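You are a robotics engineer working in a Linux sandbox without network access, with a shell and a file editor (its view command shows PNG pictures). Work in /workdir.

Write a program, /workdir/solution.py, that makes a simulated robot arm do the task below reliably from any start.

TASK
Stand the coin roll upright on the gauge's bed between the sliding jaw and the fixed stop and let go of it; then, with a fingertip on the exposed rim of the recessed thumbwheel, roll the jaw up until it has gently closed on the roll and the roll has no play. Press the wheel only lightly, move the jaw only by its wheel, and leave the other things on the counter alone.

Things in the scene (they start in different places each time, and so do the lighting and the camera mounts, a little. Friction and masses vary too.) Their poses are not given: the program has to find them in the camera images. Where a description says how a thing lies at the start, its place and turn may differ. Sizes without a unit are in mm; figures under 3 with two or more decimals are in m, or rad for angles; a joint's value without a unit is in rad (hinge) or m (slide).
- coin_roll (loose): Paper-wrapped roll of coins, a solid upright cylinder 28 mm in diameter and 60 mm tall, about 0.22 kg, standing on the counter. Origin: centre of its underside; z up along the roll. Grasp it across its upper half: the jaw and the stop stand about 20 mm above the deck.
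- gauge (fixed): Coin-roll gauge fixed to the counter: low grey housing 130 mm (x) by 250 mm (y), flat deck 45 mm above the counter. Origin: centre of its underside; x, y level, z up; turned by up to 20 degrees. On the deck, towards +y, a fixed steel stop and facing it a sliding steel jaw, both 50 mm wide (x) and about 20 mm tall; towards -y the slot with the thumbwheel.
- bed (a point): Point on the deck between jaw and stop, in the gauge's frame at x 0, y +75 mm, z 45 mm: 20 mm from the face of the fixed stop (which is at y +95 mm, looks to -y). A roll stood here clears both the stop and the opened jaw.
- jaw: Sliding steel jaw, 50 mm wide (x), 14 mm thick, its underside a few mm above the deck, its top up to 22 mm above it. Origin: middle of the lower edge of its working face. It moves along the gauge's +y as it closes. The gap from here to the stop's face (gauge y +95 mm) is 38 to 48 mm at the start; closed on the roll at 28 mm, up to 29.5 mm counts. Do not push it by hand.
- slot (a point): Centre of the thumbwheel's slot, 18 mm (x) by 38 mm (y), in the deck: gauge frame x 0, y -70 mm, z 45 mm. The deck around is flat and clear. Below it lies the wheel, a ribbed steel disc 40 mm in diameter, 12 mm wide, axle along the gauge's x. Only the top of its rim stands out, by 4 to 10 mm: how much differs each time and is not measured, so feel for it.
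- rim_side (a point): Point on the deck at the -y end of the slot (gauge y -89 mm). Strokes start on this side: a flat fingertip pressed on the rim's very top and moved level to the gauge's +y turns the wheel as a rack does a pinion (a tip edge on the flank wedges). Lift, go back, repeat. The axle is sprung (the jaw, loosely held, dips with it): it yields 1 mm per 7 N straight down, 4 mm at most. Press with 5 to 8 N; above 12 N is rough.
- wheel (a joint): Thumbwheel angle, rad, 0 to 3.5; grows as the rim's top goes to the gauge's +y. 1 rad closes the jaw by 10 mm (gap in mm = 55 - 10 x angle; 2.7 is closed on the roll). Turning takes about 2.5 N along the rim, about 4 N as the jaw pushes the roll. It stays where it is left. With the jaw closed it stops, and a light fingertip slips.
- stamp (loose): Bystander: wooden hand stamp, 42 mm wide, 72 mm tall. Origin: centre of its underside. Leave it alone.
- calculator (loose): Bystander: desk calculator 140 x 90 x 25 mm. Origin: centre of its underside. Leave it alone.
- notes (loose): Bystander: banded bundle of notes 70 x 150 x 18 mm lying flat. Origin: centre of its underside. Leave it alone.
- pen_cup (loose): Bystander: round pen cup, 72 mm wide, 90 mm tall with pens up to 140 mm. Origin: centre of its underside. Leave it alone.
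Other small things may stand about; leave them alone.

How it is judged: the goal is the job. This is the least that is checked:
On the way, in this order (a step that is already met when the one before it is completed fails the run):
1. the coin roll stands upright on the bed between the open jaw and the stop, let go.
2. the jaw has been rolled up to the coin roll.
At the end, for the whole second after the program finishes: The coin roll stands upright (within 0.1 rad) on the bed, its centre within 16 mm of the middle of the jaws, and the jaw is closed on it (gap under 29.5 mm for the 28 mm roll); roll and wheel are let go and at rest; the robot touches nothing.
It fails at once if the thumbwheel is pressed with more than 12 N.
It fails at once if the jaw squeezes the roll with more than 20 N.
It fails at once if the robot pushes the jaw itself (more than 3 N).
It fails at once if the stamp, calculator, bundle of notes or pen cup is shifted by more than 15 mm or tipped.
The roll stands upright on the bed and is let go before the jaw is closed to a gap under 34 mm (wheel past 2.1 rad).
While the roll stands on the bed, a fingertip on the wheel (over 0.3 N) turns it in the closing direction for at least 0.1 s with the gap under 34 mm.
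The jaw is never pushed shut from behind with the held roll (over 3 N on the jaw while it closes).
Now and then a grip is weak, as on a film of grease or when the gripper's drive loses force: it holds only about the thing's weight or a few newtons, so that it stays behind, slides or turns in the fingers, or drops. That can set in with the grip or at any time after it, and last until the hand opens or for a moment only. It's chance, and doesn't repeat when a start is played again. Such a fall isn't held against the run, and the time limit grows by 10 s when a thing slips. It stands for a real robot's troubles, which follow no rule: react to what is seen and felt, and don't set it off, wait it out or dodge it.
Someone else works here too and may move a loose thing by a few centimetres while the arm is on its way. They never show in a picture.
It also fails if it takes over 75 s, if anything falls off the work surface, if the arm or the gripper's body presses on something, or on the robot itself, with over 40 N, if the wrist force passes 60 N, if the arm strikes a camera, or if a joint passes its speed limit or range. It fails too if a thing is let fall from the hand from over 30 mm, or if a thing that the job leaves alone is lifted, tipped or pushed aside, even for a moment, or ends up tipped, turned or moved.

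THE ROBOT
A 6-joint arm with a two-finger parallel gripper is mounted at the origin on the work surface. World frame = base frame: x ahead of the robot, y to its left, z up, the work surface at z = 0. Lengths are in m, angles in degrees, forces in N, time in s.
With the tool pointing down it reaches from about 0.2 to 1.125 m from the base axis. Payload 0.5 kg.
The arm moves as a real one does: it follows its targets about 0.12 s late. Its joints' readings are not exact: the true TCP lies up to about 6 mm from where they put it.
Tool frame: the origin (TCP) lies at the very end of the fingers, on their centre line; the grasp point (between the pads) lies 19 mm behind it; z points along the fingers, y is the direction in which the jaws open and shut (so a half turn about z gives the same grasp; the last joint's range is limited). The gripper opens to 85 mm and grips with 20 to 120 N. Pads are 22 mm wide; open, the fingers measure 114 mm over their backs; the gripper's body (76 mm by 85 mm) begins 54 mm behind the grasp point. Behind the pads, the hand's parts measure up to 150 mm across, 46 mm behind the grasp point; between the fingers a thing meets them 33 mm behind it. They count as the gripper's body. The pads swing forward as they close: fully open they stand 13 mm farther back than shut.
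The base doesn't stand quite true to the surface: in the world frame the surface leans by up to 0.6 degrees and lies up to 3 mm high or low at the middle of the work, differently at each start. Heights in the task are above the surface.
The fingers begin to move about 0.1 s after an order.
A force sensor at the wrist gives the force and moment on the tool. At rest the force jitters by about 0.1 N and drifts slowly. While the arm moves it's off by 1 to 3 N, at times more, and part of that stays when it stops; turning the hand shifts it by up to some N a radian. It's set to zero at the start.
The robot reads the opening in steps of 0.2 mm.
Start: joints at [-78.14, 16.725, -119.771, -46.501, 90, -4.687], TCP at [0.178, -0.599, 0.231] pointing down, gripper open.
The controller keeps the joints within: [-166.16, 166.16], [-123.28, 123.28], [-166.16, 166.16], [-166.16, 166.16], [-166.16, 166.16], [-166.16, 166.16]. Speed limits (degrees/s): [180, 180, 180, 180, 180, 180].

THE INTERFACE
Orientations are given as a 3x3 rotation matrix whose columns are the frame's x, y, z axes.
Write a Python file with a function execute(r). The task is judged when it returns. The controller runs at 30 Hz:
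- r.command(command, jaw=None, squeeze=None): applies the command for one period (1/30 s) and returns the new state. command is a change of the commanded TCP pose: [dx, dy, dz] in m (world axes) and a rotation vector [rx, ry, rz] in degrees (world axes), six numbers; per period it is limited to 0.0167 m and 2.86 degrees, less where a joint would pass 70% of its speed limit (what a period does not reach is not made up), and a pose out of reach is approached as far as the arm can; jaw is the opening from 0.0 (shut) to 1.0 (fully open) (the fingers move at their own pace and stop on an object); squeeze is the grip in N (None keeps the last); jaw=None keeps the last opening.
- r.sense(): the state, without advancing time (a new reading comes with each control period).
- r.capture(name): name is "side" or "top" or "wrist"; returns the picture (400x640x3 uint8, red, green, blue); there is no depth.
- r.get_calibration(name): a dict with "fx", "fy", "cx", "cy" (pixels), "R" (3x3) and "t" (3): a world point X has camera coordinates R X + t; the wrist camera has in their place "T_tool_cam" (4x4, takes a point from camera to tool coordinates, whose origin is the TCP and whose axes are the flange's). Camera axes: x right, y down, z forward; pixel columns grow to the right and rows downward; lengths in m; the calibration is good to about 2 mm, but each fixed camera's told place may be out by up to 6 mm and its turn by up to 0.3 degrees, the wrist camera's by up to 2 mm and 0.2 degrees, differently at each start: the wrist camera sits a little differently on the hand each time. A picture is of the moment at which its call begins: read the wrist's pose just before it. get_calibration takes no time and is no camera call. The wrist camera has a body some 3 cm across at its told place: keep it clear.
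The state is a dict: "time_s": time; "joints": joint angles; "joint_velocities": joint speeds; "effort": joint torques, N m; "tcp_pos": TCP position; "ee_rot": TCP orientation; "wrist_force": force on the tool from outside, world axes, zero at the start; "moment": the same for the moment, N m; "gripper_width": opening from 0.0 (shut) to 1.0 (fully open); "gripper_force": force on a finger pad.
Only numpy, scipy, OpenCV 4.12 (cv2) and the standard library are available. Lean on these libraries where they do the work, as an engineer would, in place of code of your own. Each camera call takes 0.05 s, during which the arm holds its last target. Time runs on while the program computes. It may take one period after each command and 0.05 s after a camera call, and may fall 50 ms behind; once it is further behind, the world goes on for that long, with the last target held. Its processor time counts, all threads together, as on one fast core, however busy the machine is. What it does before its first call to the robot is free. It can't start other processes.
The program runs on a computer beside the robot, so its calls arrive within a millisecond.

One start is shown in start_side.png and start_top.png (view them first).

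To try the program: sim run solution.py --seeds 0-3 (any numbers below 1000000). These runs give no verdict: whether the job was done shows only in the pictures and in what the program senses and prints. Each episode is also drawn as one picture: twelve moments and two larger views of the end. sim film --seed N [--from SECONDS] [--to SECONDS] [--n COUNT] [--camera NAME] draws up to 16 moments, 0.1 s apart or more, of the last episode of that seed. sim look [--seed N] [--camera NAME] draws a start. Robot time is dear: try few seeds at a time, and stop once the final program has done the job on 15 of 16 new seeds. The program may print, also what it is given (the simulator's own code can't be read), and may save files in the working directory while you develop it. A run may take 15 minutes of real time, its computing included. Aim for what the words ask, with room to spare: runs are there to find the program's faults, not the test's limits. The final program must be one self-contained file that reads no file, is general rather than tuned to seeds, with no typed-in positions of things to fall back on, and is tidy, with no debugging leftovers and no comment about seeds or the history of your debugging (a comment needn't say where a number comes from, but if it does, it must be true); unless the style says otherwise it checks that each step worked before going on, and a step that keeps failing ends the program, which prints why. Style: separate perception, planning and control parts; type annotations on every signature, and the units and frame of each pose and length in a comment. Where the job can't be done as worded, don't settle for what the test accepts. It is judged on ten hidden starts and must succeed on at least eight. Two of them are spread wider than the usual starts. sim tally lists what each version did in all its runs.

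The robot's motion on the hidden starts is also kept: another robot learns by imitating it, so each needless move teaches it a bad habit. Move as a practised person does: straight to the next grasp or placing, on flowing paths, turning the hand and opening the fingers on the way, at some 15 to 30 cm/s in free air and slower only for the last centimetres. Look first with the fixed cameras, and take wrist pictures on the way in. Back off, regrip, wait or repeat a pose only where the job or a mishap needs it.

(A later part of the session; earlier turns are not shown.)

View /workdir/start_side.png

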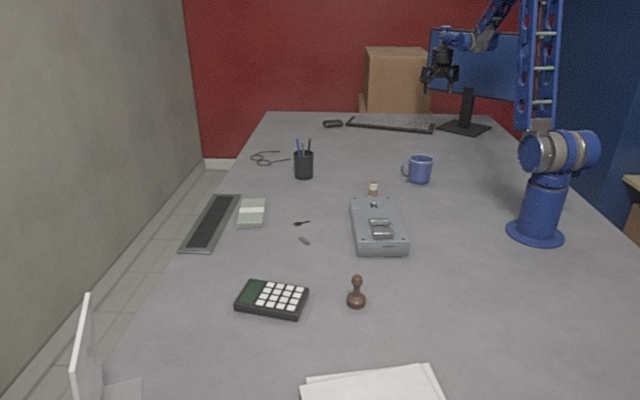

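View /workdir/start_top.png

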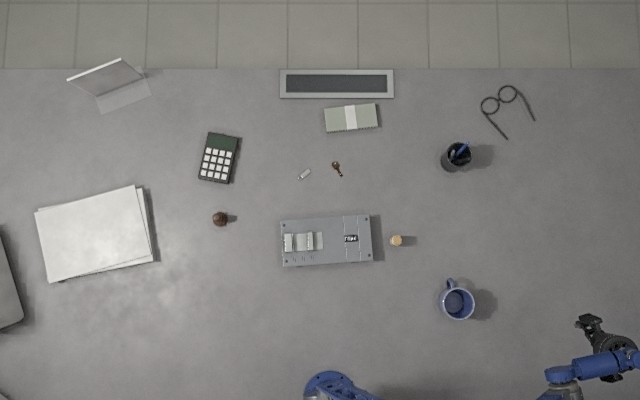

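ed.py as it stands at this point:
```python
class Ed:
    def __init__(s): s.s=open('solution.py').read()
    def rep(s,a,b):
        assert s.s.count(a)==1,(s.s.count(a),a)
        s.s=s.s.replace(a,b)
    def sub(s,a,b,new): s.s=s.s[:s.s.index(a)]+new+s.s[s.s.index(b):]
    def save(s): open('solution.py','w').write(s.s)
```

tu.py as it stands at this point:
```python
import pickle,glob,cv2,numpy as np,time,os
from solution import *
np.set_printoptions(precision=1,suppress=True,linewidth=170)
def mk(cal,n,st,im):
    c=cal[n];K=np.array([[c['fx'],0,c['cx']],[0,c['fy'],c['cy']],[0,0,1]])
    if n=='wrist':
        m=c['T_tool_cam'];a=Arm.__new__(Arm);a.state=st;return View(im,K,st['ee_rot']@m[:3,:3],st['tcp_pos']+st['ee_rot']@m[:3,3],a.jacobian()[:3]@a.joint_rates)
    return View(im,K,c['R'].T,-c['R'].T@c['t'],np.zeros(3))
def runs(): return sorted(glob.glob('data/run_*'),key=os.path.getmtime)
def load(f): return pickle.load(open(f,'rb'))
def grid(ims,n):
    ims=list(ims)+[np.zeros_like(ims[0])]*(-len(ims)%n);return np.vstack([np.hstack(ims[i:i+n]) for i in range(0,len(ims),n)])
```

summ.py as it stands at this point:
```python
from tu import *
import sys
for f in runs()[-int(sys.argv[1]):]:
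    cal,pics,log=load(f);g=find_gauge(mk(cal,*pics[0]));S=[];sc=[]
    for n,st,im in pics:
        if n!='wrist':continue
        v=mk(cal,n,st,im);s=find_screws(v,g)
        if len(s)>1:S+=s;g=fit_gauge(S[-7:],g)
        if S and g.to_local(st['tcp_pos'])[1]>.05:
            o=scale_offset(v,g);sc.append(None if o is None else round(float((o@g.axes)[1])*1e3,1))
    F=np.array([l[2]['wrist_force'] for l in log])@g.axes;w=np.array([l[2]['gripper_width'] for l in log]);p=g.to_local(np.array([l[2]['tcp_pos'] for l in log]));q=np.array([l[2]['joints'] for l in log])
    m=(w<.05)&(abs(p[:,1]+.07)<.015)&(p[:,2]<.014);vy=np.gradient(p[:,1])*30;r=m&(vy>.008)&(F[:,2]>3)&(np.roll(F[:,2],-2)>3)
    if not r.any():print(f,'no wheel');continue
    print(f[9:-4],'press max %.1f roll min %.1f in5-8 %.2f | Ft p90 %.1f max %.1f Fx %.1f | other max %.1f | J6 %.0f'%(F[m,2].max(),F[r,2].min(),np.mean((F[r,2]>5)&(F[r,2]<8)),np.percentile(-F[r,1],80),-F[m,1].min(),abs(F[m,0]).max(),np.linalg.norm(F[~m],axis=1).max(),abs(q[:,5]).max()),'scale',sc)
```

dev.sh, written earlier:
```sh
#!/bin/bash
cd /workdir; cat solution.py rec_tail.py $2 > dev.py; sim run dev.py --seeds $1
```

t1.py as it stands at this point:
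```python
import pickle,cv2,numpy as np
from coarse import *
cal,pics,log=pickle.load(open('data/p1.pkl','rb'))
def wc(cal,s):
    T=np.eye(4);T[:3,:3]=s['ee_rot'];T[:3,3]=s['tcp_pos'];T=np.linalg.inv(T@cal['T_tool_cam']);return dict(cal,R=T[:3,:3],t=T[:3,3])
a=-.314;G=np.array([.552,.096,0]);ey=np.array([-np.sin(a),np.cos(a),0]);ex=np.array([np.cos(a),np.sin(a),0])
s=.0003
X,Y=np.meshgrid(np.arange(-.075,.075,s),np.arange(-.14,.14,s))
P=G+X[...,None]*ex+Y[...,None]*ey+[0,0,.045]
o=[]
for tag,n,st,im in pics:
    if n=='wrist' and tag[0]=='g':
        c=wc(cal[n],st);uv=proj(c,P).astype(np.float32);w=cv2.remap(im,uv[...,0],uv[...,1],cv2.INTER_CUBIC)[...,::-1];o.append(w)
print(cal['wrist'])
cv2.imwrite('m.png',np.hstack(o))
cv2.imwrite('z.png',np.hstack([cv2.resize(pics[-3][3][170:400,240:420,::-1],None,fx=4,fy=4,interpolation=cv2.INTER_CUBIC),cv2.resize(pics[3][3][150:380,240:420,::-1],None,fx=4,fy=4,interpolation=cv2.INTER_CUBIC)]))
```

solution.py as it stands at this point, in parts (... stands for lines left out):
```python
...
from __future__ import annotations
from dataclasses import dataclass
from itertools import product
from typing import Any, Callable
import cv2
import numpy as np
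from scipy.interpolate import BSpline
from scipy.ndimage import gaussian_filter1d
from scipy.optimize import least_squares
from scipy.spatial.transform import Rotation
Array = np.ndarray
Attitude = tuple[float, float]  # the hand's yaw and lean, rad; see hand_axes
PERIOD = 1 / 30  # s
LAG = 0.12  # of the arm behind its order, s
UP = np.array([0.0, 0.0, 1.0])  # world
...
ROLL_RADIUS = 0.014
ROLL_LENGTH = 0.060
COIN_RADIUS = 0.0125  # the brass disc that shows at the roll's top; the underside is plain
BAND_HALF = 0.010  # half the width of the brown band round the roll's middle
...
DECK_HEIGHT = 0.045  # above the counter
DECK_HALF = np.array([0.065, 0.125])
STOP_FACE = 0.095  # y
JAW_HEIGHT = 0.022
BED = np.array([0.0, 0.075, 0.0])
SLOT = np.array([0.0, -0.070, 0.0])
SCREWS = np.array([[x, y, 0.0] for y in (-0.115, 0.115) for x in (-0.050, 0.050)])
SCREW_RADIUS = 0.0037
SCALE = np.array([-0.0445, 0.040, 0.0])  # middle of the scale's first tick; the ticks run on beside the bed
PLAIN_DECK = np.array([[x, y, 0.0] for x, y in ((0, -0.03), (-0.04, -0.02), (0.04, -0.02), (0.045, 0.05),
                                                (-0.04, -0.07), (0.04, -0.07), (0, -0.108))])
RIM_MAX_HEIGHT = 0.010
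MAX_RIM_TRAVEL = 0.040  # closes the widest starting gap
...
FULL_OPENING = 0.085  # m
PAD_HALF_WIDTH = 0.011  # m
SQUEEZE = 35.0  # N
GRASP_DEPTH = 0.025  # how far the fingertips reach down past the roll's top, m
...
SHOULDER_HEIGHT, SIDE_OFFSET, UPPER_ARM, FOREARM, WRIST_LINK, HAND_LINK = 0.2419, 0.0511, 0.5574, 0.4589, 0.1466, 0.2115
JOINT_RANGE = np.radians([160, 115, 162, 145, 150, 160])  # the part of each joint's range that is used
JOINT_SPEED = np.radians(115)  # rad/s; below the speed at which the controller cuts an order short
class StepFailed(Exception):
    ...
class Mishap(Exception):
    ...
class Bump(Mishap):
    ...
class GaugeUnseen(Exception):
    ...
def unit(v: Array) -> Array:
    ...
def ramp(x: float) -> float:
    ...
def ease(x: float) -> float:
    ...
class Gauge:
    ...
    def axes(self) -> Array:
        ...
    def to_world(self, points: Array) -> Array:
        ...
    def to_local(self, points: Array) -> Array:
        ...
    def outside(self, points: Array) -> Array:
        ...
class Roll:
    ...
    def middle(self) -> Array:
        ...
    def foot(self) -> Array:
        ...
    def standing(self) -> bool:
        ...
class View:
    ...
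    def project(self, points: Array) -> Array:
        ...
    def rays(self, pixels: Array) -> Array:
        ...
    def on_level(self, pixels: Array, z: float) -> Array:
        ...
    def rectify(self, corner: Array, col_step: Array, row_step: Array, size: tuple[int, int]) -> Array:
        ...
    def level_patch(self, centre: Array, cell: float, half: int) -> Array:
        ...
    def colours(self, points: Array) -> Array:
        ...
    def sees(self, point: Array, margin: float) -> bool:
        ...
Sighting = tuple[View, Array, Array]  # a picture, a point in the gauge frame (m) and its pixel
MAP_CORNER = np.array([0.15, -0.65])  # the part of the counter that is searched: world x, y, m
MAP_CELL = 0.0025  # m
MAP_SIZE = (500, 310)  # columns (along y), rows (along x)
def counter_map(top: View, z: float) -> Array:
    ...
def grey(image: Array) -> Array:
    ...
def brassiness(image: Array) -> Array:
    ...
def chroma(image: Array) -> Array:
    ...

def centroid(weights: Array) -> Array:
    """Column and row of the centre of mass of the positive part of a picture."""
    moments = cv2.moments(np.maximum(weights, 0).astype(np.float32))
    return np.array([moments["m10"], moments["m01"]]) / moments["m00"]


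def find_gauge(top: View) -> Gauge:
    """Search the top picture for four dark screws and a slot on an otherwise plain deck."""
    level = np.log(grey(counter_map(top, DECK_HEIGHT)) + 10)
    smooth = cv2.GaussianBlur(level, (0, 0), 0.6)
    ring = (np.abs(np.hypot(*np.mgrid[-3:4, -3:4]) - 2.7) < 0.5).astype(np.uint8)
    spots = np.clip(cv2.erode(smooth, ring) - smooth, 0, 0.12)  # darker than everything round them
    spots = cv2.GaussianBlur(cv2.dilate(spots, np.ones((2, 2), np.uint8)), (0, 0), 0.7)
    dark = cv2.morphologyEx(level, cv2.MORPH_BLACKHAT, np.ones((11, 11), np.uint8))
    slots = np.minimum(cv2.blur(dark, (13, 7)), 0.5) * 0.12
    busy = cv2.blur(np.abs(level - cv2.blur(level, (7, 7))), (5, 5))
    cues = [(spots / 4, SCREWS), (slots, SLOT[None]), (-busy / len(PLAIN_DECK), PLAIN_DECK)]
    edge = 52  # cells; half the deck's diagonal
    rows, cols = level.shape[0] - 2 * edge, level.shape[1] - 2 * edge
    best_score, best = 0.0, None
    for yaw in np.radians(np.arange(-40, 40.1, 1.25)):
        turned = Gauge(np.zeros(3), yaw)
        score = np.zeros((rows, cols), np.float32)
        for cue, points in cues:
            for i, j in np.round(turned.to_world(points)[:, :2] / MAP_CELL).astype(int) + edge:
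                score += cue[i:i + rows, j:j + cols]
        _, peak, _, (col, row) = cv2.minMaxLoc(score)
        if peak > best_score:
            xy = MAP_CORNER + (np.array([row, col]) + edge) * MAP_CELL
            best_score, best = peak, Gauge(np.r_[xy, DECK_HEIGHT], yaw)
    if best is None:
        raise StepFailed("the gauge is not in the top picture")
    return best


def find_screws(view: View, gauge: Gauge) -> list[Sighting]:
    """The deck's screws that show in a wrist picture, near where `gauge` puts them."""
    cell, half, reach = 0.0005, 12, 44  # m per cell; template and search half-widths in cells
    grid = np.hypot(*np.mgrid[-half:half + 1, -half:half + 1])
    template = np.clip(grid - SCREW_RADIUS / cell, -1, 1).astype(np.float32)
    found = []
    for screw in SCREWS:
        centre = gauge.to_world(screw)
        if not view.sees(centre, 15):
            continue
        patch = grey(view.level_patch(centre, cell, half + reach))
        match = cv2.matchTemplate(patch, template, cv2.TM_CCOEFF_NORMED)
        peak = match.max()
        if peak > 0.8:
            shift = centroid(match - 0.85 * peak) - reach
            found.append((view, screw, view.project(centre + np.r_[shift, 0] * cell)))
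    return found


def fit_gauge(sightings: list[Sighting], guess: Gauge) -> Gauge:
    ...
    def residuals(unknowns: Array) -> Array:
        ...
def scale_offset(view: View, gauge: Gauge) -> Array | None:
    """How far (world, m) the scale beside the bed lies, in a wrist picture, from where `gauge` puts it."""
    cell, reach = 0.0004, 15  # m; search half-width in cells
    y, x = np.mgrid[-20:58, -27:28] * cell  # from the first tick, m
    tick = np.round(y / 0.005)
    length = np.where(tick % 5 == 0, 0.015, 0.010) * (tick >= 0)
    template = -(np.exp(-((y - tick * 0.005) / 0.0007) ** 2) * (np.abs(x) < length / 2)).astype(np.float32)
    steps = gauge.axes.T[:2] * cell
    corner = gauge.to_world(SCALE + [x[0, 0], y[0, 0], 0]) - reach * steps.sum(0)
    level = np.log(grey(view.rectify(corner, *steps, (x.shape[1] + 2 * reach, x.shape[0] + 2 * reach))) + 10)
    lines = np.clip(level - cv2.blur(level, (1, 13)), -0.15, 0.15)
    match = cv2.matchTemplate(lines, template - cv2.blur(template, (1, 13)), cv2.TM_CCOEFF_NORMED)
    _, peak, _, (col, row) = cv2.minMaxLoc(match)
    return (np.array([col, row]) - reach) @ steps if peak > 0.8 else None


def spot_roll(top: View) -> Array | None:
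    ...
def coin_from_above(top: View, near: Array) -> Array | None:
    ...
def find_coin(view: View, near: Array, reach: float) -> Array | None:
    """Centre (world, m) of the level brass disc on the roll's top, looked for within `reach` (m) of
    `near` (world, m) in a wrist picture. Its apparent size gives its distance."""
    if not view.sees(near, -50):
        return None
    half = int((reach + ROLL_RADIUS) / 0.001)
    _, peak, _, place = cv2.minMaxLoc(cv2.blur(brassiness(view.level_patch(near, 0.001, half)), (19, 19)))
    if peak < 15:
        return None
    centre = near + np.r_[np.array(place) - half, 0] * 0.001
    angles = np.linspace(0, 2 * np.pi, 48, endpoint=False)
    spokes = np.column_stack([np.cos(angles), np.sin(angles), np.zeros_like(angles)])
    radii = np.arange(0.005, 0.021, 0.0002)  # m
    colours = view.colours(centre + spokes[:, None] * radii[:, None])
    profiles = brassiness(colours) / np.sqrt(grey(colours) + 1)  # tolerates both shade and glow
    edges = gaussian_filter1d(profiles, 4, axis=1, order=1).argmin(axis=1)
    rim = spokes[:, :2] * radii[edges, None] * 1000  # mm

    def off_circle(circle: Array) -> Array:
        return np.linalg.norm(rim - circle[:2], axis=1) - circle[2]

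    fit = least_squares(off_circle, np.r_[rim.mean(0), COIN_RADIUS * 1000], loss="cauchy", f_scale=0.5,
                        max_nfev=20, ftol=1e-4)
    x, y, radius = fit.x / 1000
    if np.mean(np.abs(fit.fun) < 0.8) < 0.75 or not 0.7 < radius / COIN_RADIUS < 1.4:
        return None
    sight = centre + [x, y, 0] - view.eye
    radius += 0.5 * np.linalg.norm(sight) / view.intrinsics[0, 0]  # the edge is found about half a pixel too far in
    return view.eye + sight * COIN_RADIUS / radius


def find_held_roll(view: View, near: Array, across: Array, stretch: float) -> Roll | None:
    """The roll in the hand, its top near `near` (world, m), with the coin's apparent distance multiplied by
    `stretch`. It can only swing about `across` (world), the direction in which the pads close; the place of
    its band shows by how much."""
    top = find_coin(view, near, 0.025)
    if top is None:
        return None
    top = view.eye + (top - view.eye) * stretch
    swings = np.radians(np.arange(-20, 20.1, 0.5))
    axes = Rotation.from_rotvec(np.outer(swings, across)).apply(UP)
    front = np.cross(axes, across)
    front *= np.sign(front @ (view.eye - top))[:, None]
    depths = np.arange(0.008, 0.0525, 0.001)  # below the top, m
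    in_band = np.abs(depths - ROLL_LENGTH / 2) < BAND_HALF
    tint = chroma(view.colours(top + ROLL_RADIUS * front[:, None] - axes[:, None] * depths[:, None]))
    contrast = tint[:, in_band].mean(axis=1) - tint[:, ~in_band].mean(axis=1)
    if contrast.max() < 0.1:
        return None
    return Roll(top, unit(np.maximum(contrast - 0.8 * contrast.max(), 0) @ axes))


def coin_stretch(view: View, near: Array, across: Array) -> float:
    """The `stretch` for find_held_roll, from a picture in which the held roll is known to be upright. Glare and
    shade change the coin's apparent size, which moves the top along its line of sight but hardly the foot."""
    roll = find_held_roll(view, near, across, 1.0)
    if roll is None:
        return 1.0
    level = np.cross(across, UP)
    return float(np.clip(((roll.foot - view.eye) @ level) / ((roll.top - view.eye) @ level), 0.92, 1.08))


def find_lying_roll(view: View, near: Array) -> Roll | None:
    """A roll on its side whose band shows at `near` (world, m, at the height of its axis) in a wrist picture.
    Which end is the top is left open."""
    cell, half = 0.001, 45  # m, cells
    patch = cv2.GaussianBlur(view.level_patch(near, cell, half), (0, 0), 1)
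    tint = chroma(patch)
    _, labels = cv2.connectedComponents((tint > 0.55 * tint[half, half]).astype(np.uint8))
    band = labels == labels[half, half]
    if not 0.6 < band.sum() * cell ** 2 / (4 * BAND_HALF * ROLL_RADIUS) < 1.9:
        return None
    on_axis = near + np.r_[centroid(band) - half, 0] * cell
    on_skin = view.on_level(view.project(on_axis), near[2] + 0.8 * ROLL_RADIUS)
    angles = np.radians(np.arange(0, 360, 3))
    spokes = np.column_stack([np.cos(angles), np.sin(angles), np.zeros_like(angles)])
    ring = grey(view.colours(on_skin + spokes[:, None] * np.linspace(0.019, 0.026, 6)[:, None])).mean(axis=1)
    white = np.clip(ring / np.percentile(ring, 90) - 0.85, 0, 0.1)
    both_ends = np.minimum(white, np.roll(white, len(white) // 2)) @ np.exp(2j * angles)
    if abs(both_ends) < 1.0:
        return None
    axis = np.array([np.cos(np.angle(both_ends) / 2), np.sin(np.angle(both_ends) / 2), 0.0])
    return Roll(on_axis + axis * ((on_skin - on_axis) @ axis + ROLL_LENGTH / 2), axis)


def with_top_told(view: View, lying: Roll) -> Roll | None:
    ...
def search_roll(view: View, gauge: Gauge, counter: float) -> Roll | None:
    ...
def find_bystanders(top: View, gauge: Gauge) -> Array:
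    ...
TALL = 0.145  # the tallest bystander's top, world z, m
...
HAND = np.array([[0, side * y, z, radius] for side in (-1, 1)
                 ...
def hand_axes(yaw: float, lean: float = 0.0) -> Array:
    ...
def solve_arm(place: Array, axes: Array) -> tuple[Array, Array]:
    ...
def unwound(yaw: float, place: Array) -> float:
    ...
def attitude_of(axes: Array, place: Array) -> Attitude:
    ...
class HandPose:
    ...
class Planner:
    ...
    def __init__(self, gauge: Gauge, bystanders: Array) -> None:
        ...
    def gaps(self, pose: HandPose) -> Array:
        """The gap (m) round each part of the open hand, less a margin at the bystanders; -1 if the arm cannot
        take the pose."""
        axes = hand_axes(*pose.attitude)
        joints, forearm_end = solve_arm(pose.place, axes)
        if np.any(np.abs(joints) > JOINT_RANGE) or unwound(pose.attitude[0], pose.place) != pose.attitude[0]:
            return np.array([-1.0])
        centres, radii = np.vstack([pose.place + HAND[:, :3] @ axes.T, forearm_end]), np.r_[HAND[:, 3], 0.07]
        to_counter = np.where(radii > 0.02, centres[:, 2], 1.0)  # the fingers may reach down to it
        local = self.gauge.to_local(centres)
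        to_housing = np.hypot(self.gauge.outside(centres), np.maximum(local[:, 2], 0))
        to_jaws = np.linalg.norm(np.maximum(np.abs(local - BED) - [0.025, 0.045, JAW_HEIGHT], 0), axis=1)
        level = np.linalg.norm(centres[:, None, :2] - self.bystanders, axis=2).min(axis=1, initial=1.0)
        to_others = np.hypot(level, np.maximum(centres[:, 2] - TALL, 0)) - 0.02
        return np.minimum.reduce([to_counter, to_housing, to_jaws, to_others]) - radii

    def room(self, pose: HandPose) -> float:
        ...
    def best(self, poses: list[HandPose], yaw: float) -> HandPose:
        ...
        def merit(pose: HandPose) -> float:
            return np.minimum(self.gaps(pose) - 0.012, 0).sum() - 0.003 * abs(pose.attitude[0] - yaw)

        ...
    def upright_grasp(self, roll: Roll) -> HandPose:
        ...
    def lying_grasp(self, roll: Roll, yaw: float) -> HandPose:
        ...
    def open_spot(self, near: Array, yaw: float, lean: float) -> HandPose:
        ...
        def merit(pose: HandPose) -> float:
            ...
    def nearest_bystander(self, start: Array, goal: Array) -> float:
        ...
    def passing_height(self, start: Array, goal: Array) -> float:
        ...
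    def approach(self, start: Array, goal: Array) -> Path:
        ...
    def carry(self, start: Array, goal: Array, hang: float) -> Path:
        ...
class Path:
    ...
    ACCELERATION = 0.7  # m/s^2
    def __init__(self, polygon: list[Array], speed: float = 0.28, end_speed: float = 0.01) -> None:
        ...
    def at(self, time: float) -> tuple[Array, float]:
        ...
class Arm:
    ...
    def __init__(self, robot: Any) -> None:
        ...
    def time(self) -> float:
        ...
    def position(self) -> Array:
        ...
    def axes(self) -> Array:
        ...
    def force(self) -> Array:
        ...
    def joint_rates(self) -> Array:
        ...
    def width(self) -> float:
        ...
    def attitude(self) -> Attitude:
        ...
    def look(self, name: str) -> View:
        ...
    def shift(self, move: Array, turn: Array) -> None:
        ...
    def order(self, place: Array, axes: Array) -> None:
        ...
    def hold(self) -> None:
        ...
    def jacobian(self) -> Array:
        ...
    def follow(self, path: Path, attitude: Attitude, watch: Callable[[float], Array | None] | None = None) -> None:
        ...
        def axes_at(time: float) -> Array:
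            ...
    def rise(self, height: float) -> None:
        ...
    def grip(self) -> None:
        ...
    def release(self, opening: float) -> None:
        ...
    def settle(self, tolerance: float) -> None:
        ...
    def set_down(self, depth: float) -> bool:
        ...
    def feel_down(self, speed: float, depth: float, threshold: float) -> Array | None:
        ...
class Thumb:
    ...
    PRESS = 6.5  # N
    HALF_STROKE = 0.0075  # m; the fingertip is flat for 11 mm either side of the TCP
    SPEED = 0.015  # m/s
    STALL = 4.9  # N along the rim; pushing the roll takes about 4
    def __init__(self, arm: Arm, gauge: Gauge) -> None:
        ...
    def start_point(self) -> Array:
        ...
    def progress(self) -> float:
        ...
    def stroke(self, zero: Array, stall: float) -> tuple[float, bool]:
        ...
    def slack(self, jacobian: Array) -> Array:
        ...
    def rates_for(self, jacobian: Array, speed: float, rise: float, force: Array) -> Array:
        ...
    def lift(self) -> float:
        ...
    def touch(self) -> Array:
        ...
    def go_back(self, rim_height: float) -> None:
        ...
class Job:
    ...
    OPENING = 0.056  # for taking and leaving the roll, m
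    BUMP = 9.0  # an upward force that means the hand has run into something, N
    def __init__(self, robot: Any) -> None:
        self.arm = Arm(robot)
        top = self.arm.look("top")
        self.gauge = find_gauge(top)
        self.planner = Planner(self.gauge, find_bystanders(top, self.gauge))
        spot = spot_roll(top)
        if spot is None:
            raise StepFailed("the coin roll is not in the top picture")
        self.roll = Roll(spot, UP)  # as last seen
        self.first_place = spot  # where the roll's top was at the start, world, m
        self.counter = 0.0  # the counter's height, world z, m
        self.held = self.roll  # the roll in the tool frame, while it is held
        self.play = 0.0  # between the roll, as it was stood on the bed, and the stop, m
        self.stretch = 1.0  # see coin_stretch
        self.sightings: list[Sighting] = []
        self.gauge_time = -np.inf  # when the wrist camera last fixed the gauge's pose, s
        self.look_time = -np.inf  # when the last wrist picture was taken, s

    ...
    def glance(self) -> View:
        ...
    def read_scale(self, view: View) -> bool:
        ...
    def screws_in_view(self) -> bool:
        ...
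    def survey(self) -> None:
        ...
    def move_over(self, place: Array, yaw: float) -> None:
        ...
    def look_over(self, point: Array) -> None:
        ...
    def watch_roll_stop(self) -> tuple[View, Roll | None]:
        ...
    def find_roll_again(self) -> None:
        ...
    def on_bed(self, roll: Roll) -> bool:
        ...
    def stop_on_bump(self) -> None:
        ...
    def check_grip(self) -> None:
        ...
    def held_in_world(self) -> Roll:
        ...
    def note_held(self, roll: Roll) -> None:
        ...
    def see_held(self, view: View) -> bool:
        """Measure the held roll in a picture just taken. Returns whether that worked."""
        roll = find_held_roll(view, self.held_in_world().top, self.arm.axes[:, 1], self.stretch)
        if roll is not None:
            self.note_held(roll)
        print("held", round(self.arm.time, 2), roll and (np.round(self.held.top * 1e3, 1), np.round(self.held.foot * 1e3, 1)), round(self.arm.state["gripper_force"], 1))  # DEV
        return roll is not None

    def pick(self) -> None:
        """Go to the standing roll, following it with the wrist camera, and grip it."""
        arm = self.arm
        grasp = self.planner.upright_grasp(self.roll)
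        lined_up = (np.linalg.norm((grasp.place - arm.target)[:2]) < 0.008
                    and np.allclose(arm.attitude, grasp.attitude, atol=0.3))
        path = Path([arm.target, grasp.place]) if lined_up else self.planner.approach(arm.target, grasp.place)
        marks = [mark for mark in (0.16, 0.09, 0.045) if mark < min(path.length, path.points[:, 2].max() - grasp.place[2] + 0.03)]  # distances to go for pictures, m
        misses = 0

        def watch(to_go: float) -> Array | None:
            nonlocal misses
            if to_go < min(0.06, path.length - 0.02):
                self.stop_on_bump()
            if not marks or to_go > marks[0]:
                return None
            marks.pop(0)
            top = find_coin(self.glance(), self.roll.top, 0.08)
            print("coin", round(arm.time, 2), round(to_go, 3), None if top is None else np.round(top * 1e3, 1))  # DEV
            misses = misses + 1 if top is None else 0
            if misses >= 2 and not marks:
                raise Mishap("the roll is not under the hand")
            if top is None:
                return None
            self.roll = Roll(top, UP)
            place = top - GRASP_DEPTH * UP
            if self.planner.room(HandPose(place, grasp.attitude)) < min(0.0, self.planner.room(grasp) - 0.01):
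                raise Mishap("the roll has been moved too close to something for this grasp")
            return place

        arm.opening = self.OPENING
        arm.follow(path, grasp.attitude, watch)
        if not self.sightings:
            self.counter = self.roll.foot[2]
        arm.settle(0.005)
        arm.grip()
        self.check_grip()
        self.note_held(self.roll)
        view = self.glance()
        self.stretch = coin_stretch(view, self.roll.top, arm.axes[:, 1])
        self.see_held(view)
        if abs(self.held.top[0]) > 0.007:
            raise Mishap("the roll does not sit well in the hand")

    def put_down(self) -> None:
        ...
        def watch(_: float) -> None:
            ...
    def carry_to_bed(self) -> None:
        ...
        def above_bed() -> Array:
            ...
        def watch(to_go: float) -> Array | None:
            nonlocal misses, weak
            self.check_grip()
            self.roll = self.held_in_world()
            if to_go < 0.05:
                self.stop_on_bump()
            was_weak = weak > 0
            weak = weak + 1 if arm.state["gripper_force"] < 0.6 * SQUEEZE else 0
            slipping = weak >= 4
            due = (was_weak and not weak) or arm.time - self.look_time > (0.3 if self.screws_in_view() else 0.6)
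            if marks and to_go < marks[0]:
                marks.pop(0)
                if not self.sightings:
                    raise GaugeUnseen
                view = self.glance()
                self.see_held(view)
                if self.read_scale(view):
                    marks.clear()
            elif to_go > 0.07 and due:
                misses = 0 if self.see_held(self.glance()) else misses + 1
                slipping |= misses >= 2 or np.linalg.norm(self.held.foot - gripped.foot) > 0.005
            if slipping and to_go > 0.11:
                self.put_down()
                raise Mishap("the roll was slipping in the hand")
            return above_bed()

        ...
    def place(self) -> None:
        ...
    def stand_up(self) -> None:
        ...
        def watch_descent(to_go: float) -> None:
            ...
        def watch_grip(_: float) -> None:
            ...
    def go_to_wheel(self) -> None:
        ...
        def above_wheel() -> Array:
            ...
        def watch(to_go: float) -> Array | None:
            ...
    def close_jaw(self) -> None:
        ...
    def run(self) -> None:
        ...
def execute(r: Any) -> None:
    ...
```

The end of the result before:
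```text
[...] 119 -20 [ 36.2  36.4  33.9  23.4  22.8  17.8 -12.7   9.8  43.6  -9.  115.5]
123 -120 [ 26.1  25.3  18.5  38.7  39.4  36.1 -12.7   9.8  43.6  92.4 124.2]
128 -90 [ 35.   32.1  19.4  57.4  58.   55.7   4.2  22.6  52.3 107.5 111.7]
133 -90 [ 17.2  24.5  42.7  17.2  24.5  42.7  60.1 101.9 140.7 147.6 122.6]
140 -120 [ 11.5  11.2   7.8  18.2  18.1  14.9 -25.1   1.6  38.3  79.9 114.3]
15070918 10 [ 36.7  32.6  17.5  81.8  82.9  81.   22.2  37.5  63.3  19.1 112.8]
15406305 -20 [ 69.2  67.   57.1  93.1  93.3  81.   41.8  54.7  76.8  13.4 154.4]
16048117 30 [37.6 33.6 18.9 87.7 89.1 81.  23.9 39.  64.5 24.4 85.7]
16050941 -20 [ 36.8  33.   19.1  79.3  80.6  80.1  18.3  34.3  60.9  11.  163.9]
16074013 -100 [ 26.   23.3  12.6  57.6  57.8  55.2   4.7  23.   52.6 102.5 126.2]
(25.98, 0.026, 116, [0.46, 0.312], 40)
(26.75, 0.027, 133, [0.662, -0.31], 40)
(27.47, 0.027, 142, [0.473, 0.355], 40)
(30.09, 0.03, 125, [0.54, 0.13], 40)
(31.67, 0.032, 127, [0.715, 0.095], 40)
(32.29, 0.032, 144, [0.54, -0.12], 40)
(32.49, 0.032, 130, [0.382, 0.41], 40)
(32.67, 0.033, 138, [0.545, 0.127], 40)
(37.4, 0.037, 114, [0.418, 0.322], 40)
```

```bash
cd /workdir; python3 - <<'E'
from ed import Ed
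e=Ed()
e.rep("np.hypot(level, np.maximum(centres[:, 2] - TALL, 0)) - 0.02","np.hypot(np.maximum(level - 0.02, 0), np.maximum(centres[:, 2] - TALL, 0))")
e.rep("self.gaps(pose) - 0.012","self.gaps(pose) - 0.01")
e.save()
E
cat > tg.py <<'E'
from tu import *
import solution
src=open('solution.py').read();fn=src[src.index("def find_gauge"):src.index("def find_screws")]
d=dict(vars(solution));exec(fn.replace("    best_score, best = 0","    M=np.full((rows,cols),-9,np.float32)\n    best_score, best = 0").replace("        _, peak, _","        M=np.maximum(M,score)\n        _, peak, _").replace("    return best","    cv2.circle(M,cv2.minMaxLoc(M)[3],8,-9,-1);return best,best_score,M.max()"),d)
cal,pics,log=load('data/p1.pkl');R=[]
ims=[(i,cv2.imread(f'looks/{i}.png')[...,::-1].copy()) for i in range(100,148)]+[(f[9:-4],load(f)[1][0][2]) for f in runs()]
for i,im in ims:
    v=mk(cal,'top',None,im);g,a,b=d['find_gauge'](v);R.append((round(a/max(float(b),1e-3),2),round(a,3),i,g.origin[:2].round(3).tolist(),round(np.degrees(g.yaw))))
    r=spot_roll(v);P=Planner(g,find_bystanders(v,g));h=P.upright_grasp(Roll(r,UP))
    if abs(h.attitude[0]-g.yaw)>.01:print(i,round(np.degrees(h.attitude[0]-g.yaw)),P.gaps(h)*1e3)
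for r in sorted(R,key=lambda r:r[0])[:8]+[r for r in R if r[2]==114]:print(r)
E
python3 tg.py
```

```text
118 -50 [ 25.9  24.6  17.4  48.1  48.3  44.6  -4.8  21.8  58.4  98.4 127.8]
119 10 [ 23.3  22.3  17.   35.8  36.3  34.4 -12.6  17.2  55.7  11.  118.4]
123 -60 [ 21.9  20.4  12.3  42.   42.9  41.1 -12.6  17.2  55.7  92.  126.8]
127 -20 [ 37.2  31.6  11.4 101.4 103.3  81.   32.8  49.6  77.4 106.1  99.9]
128 -40 [ 30.8  27.3  13.2  60.6  61.5  60.4   4.2  27.7  62.2 106.2 114.7]
140 -70 [ 11.5  11.2   7.8  18.2  18.1  14.9 -24.9  11.5  52.4  80.8 117.2]
141 -20 [ 37.1  31.9  13.2  96.3  98.   81.   29.8  47.1  75.6 109.8 141.3]
15070918 -20 [ 33.5  29.2  13.4  84.6  85.8  81.   22.2  41.   71.2 110.1 115.8]
16050941 10 [ 35.5  31.5  17.   61.7  62.   66.   18.4  38.1  69.1  19.2 131.5]
16074013 -60 [ 26.   23.3  12.6  57.6  57.8  55.2   4.8  28.1  62.4 103.1 128.8]
(1.44, 0.082, 114, [0.702, -0.138], 9)
(1.61, 0.115, 104, [0.488, -0.057], -15)
(1.64, 0.116, 108, [0.668, -0.01], -6)
(1.66, 0.125, 101, [0.66, -0.03], 4)
(1.66, 0.102, '15760169', [0.67, 0.075], 15)
(1.66, 0.102, '15924995', [0.67, 0.075], 15)
(1.69, 0.113, '16050941', [0.44, -0.1], 7)
(1.71, 0.121, 115, [0.56, 0.078], 15)
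(1.44, 0.082, 114, [0.702, -0.138], 9)
```

```bash
cd /workdir; cp solution.py bak.py; sed -i 's/ - smooth, 0, 0.12)/ - smooth, 0, 0.08)/; s/0.5) \* 0.12/0.4) * 0.1/' solution.py; python3 tg.py | tail -9
sed -i "s/    finally:/    finally:\n        for _ in range(15): w.command(np.zeros(6))\n        w.capture('top');w.capture('side')/" rec_tail.py
./dev.sh 114,118,119,123,140,106 | grep -v "^ *gauge\|held\|touch\|drawn\|coin \|scale"; python3 summ.py 6
cat > dif.py <<'E'
from tu import *
import sys
o=[]
for f in runs()[-int(sys.argv[1]):]:
    cal,pics,log=load(f);a=pics[0][2];b=pics[-2][2];v=mk(cal,*pics[0]);u,w=v.project(find_gauge(v).to_world(BED)).astype(int)
    d=np.dstack([grey(a),grey(b),grey(b)])[80:340,170:510].copy();d[-90:,:90]=cv2.resize(b[w-15:w+15,u-15:u+15,::-1],(90,90),interpolation=cv2.INTER_CUBIC)
    o.append(cv2.resize(cv2.putText(d,f[9:-4],(3,12),0,.4,(0,0,0)),None,fx=1.4,fy=1.4))
cv2.imwrite('m.png',grid(o,4))
E
python3 dif.py 6
```

View /workdir/m.png

```text
(1.44, 0.06, 114, [0.702, -0.138], 9)
(1.64, 0.085, '16050941', [0.44, -0.1], 7)
(1.66, 0.082, 101, [0.66, -0.032], 4)
(1.67, 0.074, '15760169', [0.67, 0.075], 15)
(1.67, 0.074, '15924995', [0.67, 0.075], 15)
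(1.68, 0.081, 115, [0.56, 0.078], 15)
(1.7, 0.09, '15439250', [0.688, -0.08], 14)
(1.7, 0.09, '15600231', [0.688, -0.08], 14)
(1.44, 0.06, 114, [0.702, -0.138], 9)
seed 114: ran (15.6 s)
  peaks (forces smoothed over 0.04 s; joint_speed as a share of its limit): {'wrist_N': 7.59, 'joint_speed': 0.19}
  printed:
    set 6.03 [ 0.7 73.4  0.2]
    left [-0.  75.2 58.3]
    stroke 10.67 14.9 False pushed 3.4 of 6.9 False False False
    stroke 13.18 8.5 True pushed 7.1 of 6.9 False False True
    The jaw is closed on the roll.
    /workdir/data/run_16335404.pkl
seed 118: ran (18.58 s)
  peaks (forces smoothed over 0.04 s; joint_speed as a share of its limit): {'wrist_N': 8.53, 'joint_speed': 0.42}; upsets: ['coin_roll was moved 15 mm at 1.8 s']
  printed:
    set 7.42 [ 1.7 74.6  3.2]
    left [ 1.4 75.4 62.4]
    stroke 11.53 15.0 False pushed 0.0 of 4.1 False False False
    stroke 14.28 14.8 False pushed 4.1 of 4.1 False False False
    stroke 16.17 1.4 True pushed 4.1 of 4.1 False False True
    The jaw is closed on the roll.
    /workdir/data/run_16337249.pkl
seed 119: ran (17.55 s)
  peaks (forces smoothed over 0.04 s; joint_speed as a share of its limit): {'wrist_N': 8.61, 'joint_speed': 0.23}; upsets: ['coin_roll was moved 27 mm at 2.3 s']
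  printed:
    set 7.95 [ 0.9 75.2  1. ]
    left [ 2.  76.1 60.7]
    stroke 12.42 15.2 False pushed -0.0 of 4.4 False False False
    stroke 15.13 14.1 True pushed 4.7 of 4.4 False False True
    The jaw is closed on the roll.
    /workdir/data/run_16341117.pkl
seed 123: ran (17.02 s)
  peaks (forces smoothed over 0.04 s; joint_speed as a share of its limit): {'wrist_N': 9.28, 'joint_speed': 0.44}; upsets: ['coin_roll was moved 18 mm at 1.5 s']
  printed:
    set 7.82 [ 1.  74.6  2.4]
    left [ 0.2 74.5 62.8]
    stroke 12.08 14.9 False pushed 1.2 of 4.8 False False False
    stroke 14.6 9.3 True pushed 5.4 of 4.8 False False True
    The jaw is closed on the roll.
    /workdir/data/run_16337016.pkl
seed 140: ran (25.6 s)
  peaks (forces smoothed over 0.04 s; joint_speed as a share of its limit): {'wrist_N': 8.74, 'joint_speed': 0.44}; upsets: ['coin_roll was moved 17 mm at 2.0 s']
  printed:
    At 4.7 s the roll is not in the hand; looking for the roll.
    search 5.5 (array([ 580.6, -293.8,   35.8]), array([0., 0., 1.]))
    At 10.3 s the roll was slipping in the hand; looking for the roll.
    search 10.73 (array([490.4, -10.1,  73. ]), array([0., 0., 1.]))
    set 13.58 [ 0.8 74.7  0.1]
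    left [ 1.  75.9 58.8]
    stroke 18.18 15.1 False pushed 0.0 of 5.8 False False False
    stroke 20.93 15.2 False pushed 3.1 of 5.8 False False False
    stroke 23.18 6.9 True pushed 5.6 of 5.8 False False True
    The jaw is closed on the roll.
    /workdir/data/run_16364343.pkl
seed 106: ran (19.5 s)
  peaks (forces smoothed over 0.04 s; joint_speed as a share of its limit): {'wrist_N': 7.29, 'joint_speed': 0.23}
  printed:
    At 5.3 s the roll was slipping in the hand; looking for the roll.
    search 5.77 (array([634.5, -98.2,  83.8]), array([0., 0., 1.]))
    At 7.6 s the roll was slipping in the hand; looking for the roll.
    search 8.08 (array([643.8, -95.3,  83.5]), array([0., 0., 1.]))
    At 9.9 s the roll was slipping in the hand; looking for the roll.
    search 10.47 (array([653.7, -96.2,  83.1]), array([0., 0., 1.]))
    At 12.4 s the roll was slipping in the hand; looking for the roll.
    search 12.82 (array([661.1, -96.9,  83.3]), array([0., 0., 1.]))
    At 14.7 s the roll was slipping in the hand; looking for the roll.
    search 15.23 (array([667.5, -97.2,  83.4]), array([0., 0., 1.]))
    At 17.1 s the roll was slipping in the hand; looking for the roll.
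    search 17.55 (array([672. , -97.5,  84.1]), array([0., 0., 1.]))
    Stopped: the roll could not be stood on the bed.
    /workdir/data/run_16361292.pkl
6 run
16335404 press max 7.0 roll min 4.7 in5-8 0.98 | Ft p90 3.3 max 5.8 Fx 4.1 | other max 5.7 | J6 72 scale [0.4, 0.4]
16337016 press max 8.0 roll min 5.3 in5-8 1.00 | Ft p90 3.4 max 6.4 Fx 5.4 | other max 5.8 | J6 128 scale [-0.0, -0.0]
16337249 press max 7.8 roll min 5.0 in5-8 1.00 | Ft p90 3.2 max 6.0 Fx 2.5 | other max 7.8 | J6 119 scale [1.6, 1.2]
16341117 press max 7.6 roll min 4.7 in5-8 0.95 | Ft p90 3.3 max 6.1 Fx 3.3 | other max 5.1 | J6 112 scale [-0.8, -0.8]
data/run_16361292.pkl no wheel
16364343 press max 7.7 roll min 5.5 in5-8 1.00 | Ft p90 3.1 max 5.5 Fx 4.1 | other max 9.1 | J6 140 scale [0.0, 0.0]
```

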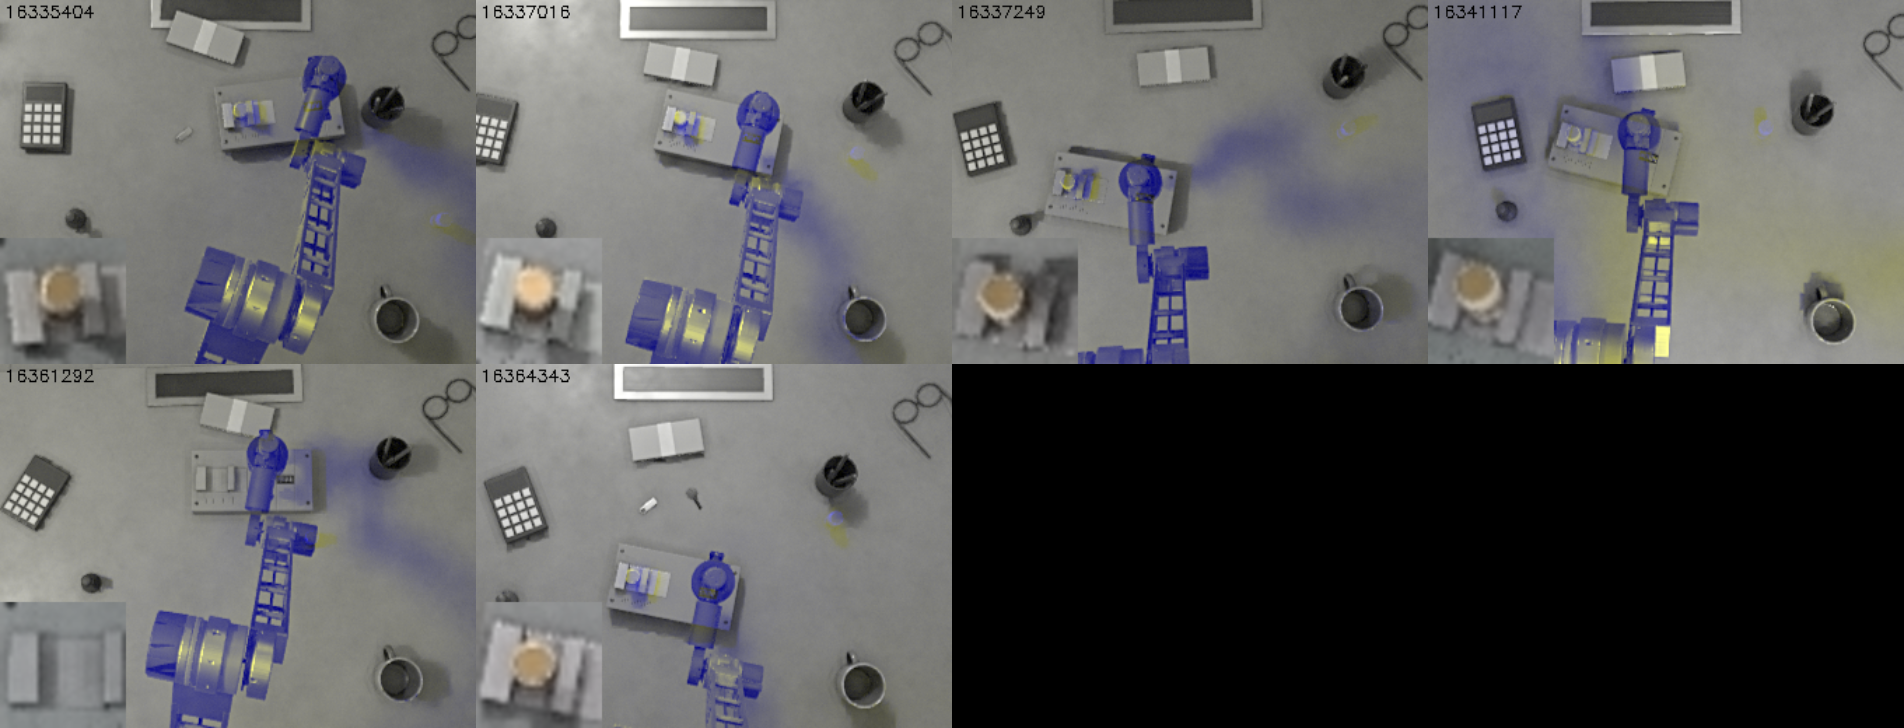

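```bash
cd /workdir; python3 - <<'E'
from tu import *
o=[]
for f,tm in(('16361292',8),('16364343',10.5)):
  cal,pics,log=load(f'data/run_{f}.pkl');k=None;print(f)
  if f[-1]=='3':
    for c,j,s in log[::2]:
      if 3.8<s['time_s']<4.8 or 8.6<s['time_s']<9.8:print(round(s['time_s'],2),s['tcp_pos']*1e3,s['wrist_force'],round(s['gripper_width']*85,1),round(s['gripper_force']))
  for n,st,im in pics:
    if st['gripper_width']<.35 and st['time_s']<tm and n=='wrist':
        v=mk(cal,n,st,im);a=st['tcp_pos']+.026*UP,st['ee_rot'][:,1];k=k or coin_stretch(v,*a);h=find_held_roll(v,*a,k);print(st['time_s'],k,find_coin(v,a[0],.025),h and ((h.foot-st['tcp_pos'])@st['ee_rot']*1e3,(h.top-st['tcp_pos'])@st['ee_rot']*1e3))
        o.append(cv2.resize(im[190:330,270:380,::-1],None,fx=2,fy=2,interpolation=cv2.INTER_CUBIC))
cv2.imwrite('z.png',grid(o,8))
E
```

View /workdir/z.png

```text
16361292
3.5 1.0 None None
4.1167 1.0 None None
4.4333 1.0 None None
6.2167 1.0 None None
6.5333 1.0 None None
6.85 1.0 None None
16364343
3.83 [ 584.6 -294.1   41.8] [ 0.4  0.7 -0.3] 55.9 0
3.9 [ 584.4 -294.    39.9] [ 0.6  0.7 -0. ] 55.9 0
3.97 [ 584.5 -294.1   39.5] [ 0.5  0.5 -0.1] 52.5 0
4.03 [ 584.6 -294.2   39.5] [0.4 0.5 0.2] 42.8 0
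4.1 [ 584.6 -294.2   39.5] [0.5 0.6 0.2] 32.8 0
4.17 [ 584.9 -294.2   39.7] [0.3 0.7 2. ] 26.3 34
4.28 [ 584.9 -294.2   39.7] [0.1 0.6 1.5] 26.1 34
4.35 [ 584.7 -294.    39.5] [0.6 2.1 2.5] 26.1 35
4.42 [ 583.  -293.    39.9] [ 0.1  0.8 -2.5] 26.7 16
4.48 [ 582.1 -292.5   45.1] [ 0.8  0.4 -3.5] 27.0 11
4.55 [ 581.7 -292.2   55.1] [ 1.1  0.1 -0.5] 27.0 4
4.62 [ 582.  -292.4   65.6] [1.2 0.9 1.3] 18.3 0
4.68 [ 582.6 -292.8   69.4] [0.5 0.4 1.2] 7.7 0
4.75 [ 582.6 -292.8   69.3] [1.2 0.3 0.8] 0.2 0
8.62 [511.1 -74.  209.3] [-1.5  1.7 -1.9] 25.9 35
8.68 [509.8 -67.8 209.9] [ 0.3  0.1 -2.2] 25.9 35
8.75 [508.9 -62.7 210.2] [ 0.4 -0.1 -2.6] 25.9 35
8.82 [506.8 -56.  209.2] [ 1.7 -0.2 -1.4] 25.9 35
8.88 [503.6 -47.3 206.3] [ 1.9  0.2 -2.9] 25.9 35
8.95 [500.2 -38.3 201.9] [-0.1  0.7 -0.6] 25.9 35
9.02 [497.3 -30.5 193.7] [-0.4  1.5 -1.6] 25.9 35
9.08 [494.9 -24.5 182.8] [ 0.3 -0.5 -0.7] 25.9 35
9.15 [493.1 -20.1 170.5] [ 0.3 -0.7 -1.2] 25.9 35
9.22 [492.  -17.  157.7] [-0.8 -0.7 -2.3] 25.9 35
9.28 [491.3 -14.9 144.6] [ 0.2 -0.  -1.3] 25.9 35
9.35 [490.7 -13.6 131.5] [ 0.2  0.3 -2.6] 25.9 35
9.42 [490.2 -12.8 119.8] [-0.3  1.3 -3.5] 25.9 35
9.48 [489.8 -12.5 110.6] [-1.1  0.5 -3.6] 25.9 35
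9.55 [489.6 -12.3 104.3] [-0.1 -0.3 -3.6] 25.9 35
9.62 [489.6 -12.3 100.6] [ 0.   0.5 -2.3] 25.9 35
9.68 [489.7 -12.3  98.3] [-0.3 -0.  -2.1] 25.9 35
9.75 [489.7 -12.3  96.6] [ 0.3  0.2 -2. ] 25.9 35
4.1667 1.0024863702740883 [ 0.6 -0.3  0.1] (array([ 0.6, -0.9, 37.5]), array([  0.8,  -0.9, -22.5]))
6.3167 1.0024863702740883 [ 0.6 -0.3  0.1] (array([ 0.1, -0.9, 39.1]), array([  0.4,  -0.9, -20.9]))
6.9333 1.0024863702740883 [ 0.6 -0.3  0.1] (array([ 0. , -1.7, 38. ]), array([  1.1,  -0.9, -22. ]))
7.55 1.0024863702740883 [ 0.6 -0.3  0.2] (array([ 0.2, -1.7, 36.4]), array([  2.1,  -1.5, -23.6]))
7.8667 1.0024863702740883 [ 0.6 -0.2  0.2] (array([-0.4, -1.7, 40.5]), array([ -0.4,  -1.2, -19.5]))
8.1833 1.0024863702740883 [ 0.5 -0.2  0.2] (array([-0.9, -1.6, 43.6]), array([ -2.2,  -1. , -16.4]))
8.5 1.0024863702740883 [ 0.5 -0.1  0.2] (array([-1.3, -1.4, 44. ]), array([ -2.4,  -1. , -16. ]))
```

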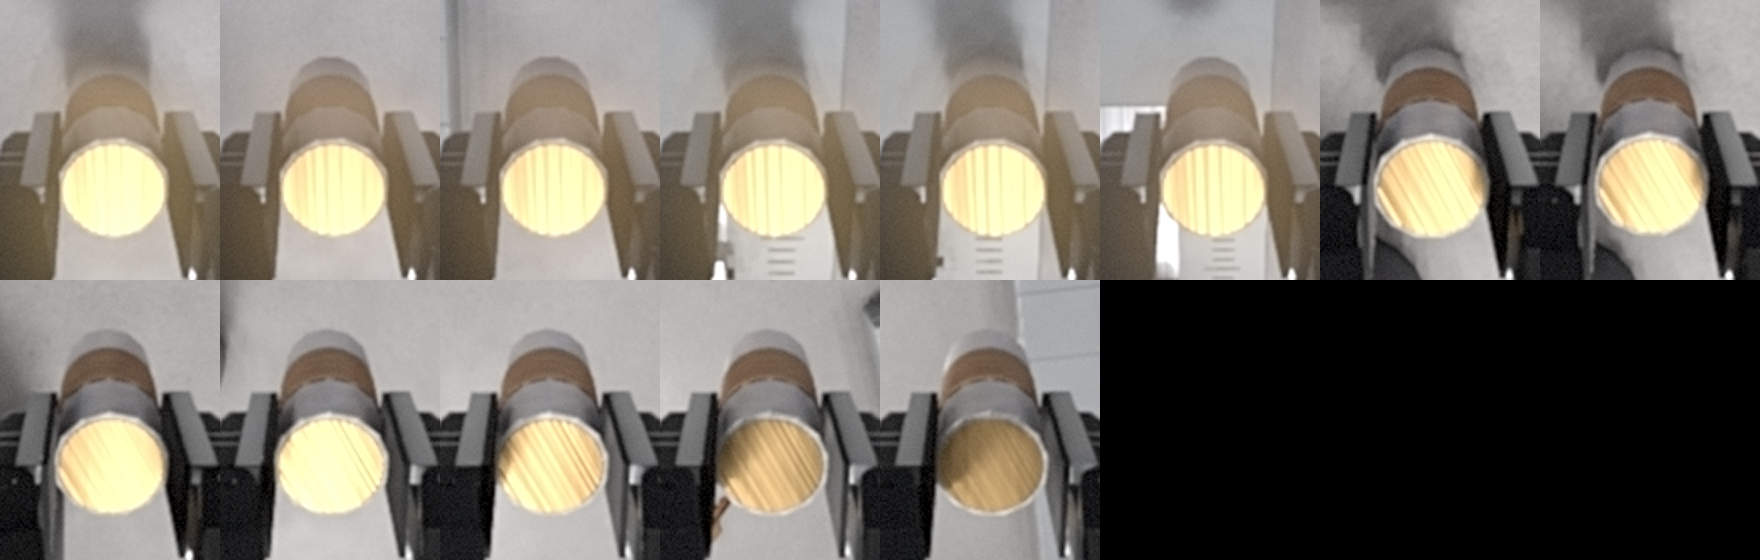

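```bash
cd /workdir; python3 - <<'E'
from ed import Ed
e=Ed()
e.rep('''    profiles = brassiness(colours) / np.sqrt(grey(colours) + 1)  # tolerates both shade and glow
''','''    glaring = np.median(grey(colours)[:, :20]) > 205  # then its colour bleeds out, but its brightness does not
    profiles = grey(colours) if glaring else brassiness(colours) / np.sqrt(grey(colours) + 1)
    find_coin.g = np.median(grey(colours)[:, :20])  # DEV
''')
e.sub("def find_held_roll(","    swings = np",'''def find_held_roll(view: View, expected: Roll, across: Array) -> Roll | None:
    """The roll between pads that close along `across` (world). It can have slid down from `expected`, which the
    coin shows, or swung about `across`, which the band shows. The foot comes out right even if the top
    is a little off along its line of sight."""
    coin = find_coin(view, expected.top, 0.025)
    if coin is None:
        return None
    level = np.cross(across, UP)
    top = view.eye + (coin - view.eye) * ((expected.top - view.eye) @ level) / ((coin - view.eye) @ level)
''')
e.rep('''    if contrast.max() < 0.1:
        return None
''','''    find_held_roll.c = contrast.max()  # DEV
    if contrast.max() < 0.1:
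        return Roll(top, expected.axis)
''')
e.sub("def coin_stretch(","def find_lying_roll(","")
e.rep("find_held_roll(view, self.held_in_world().top, self.arm.axes[:, 1], self.stretch)","find_held_roll(view, self.held_in_world(), self.arm.axes[:, 1])")
e.rep('''        self.stretch = coin_stretch(view, self.roll.top, arm.axes[:, 1])
        self.see_held(view)
''','''        self.held_shows = self.see_held(view)
        if self.held_shows:  # the roll still stands, so its top is right above its foot
            self.note_held(Roll(self.held_in_world().foot + ROLL_LENGTH * UP, UP))
            self.see_held(view)
''')
e.rep("        self.stretch = 1.0  # see coin_stretch\n","        self.held_shows = False  # whether the wrist camera could make it out when it was gripped\n")
e.rep("slipping |= misses >= 2 or np.linalg.norm(self.held.foot - gripped.foot) > 0.005","slid = np.linalg.norm(self.held.foot - gripped.foot) > 0.006\n                slipping |= self.held_shows and (slid or misses >= 2)")
e.save()
E
python3 - <<'E'
from tu import *
import solution
T=[]
for f in runs():
    cal,pics,log=load(f);r=spot_roll(mk(cal,*pics[0]));H=[];held=None;A=[]
    for n,st,im in pics[1:16]:
        if n!='wrist':continue
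        v=mk(cal,n,st,im);p,R=st['tcp_pos'],st['ee_rot']
        if st['gripper_force']>10:
            if held is None:
                h=find_held_roll(v,Roll(r,UP),R[:,1]);x0=((r-p)@R*1e3).round(1)[::2]
                ex=Roll(h.foot+.06*UP,UP) if h else Roll(r,UP)
            else: ex=Roll(p+R@held.top,R@held.axis)
            h=find_held_roll(v,ex,R[:,1])
            if h:
                held=Roll((h.top-p)@R,h.axis@R);c=find_coin(v,ex.top,.025);T.append((find_coin.g,(c[2]-h.top[2])*1e3))
            H.append(h and (held.foot*1e3).round(1)[::2].tolist())
        elif not H:
            c=find_coin(v,r,.08);A.append(c is not None and int(find_coin.g))
            if c is not None:r=c
        else:break
    print(f[9:-4],A,x0,int(find_coin.g),round(float(find_held_roll.c),2),*H)
T=np.array(T)
for a in range(60,260,20):
    m=(T[:,0]>=a)&(T[:,0]<a+20)
    if m.any():print(a,m.sum(),T[m,1].mean().round(1),T[m,1].std().round(1))
E
```

```text
Traceback (most recent call last):
  File "<stdin>", line 22, in <module>
AttributeError: 'function' object has no attribute 'c'
```

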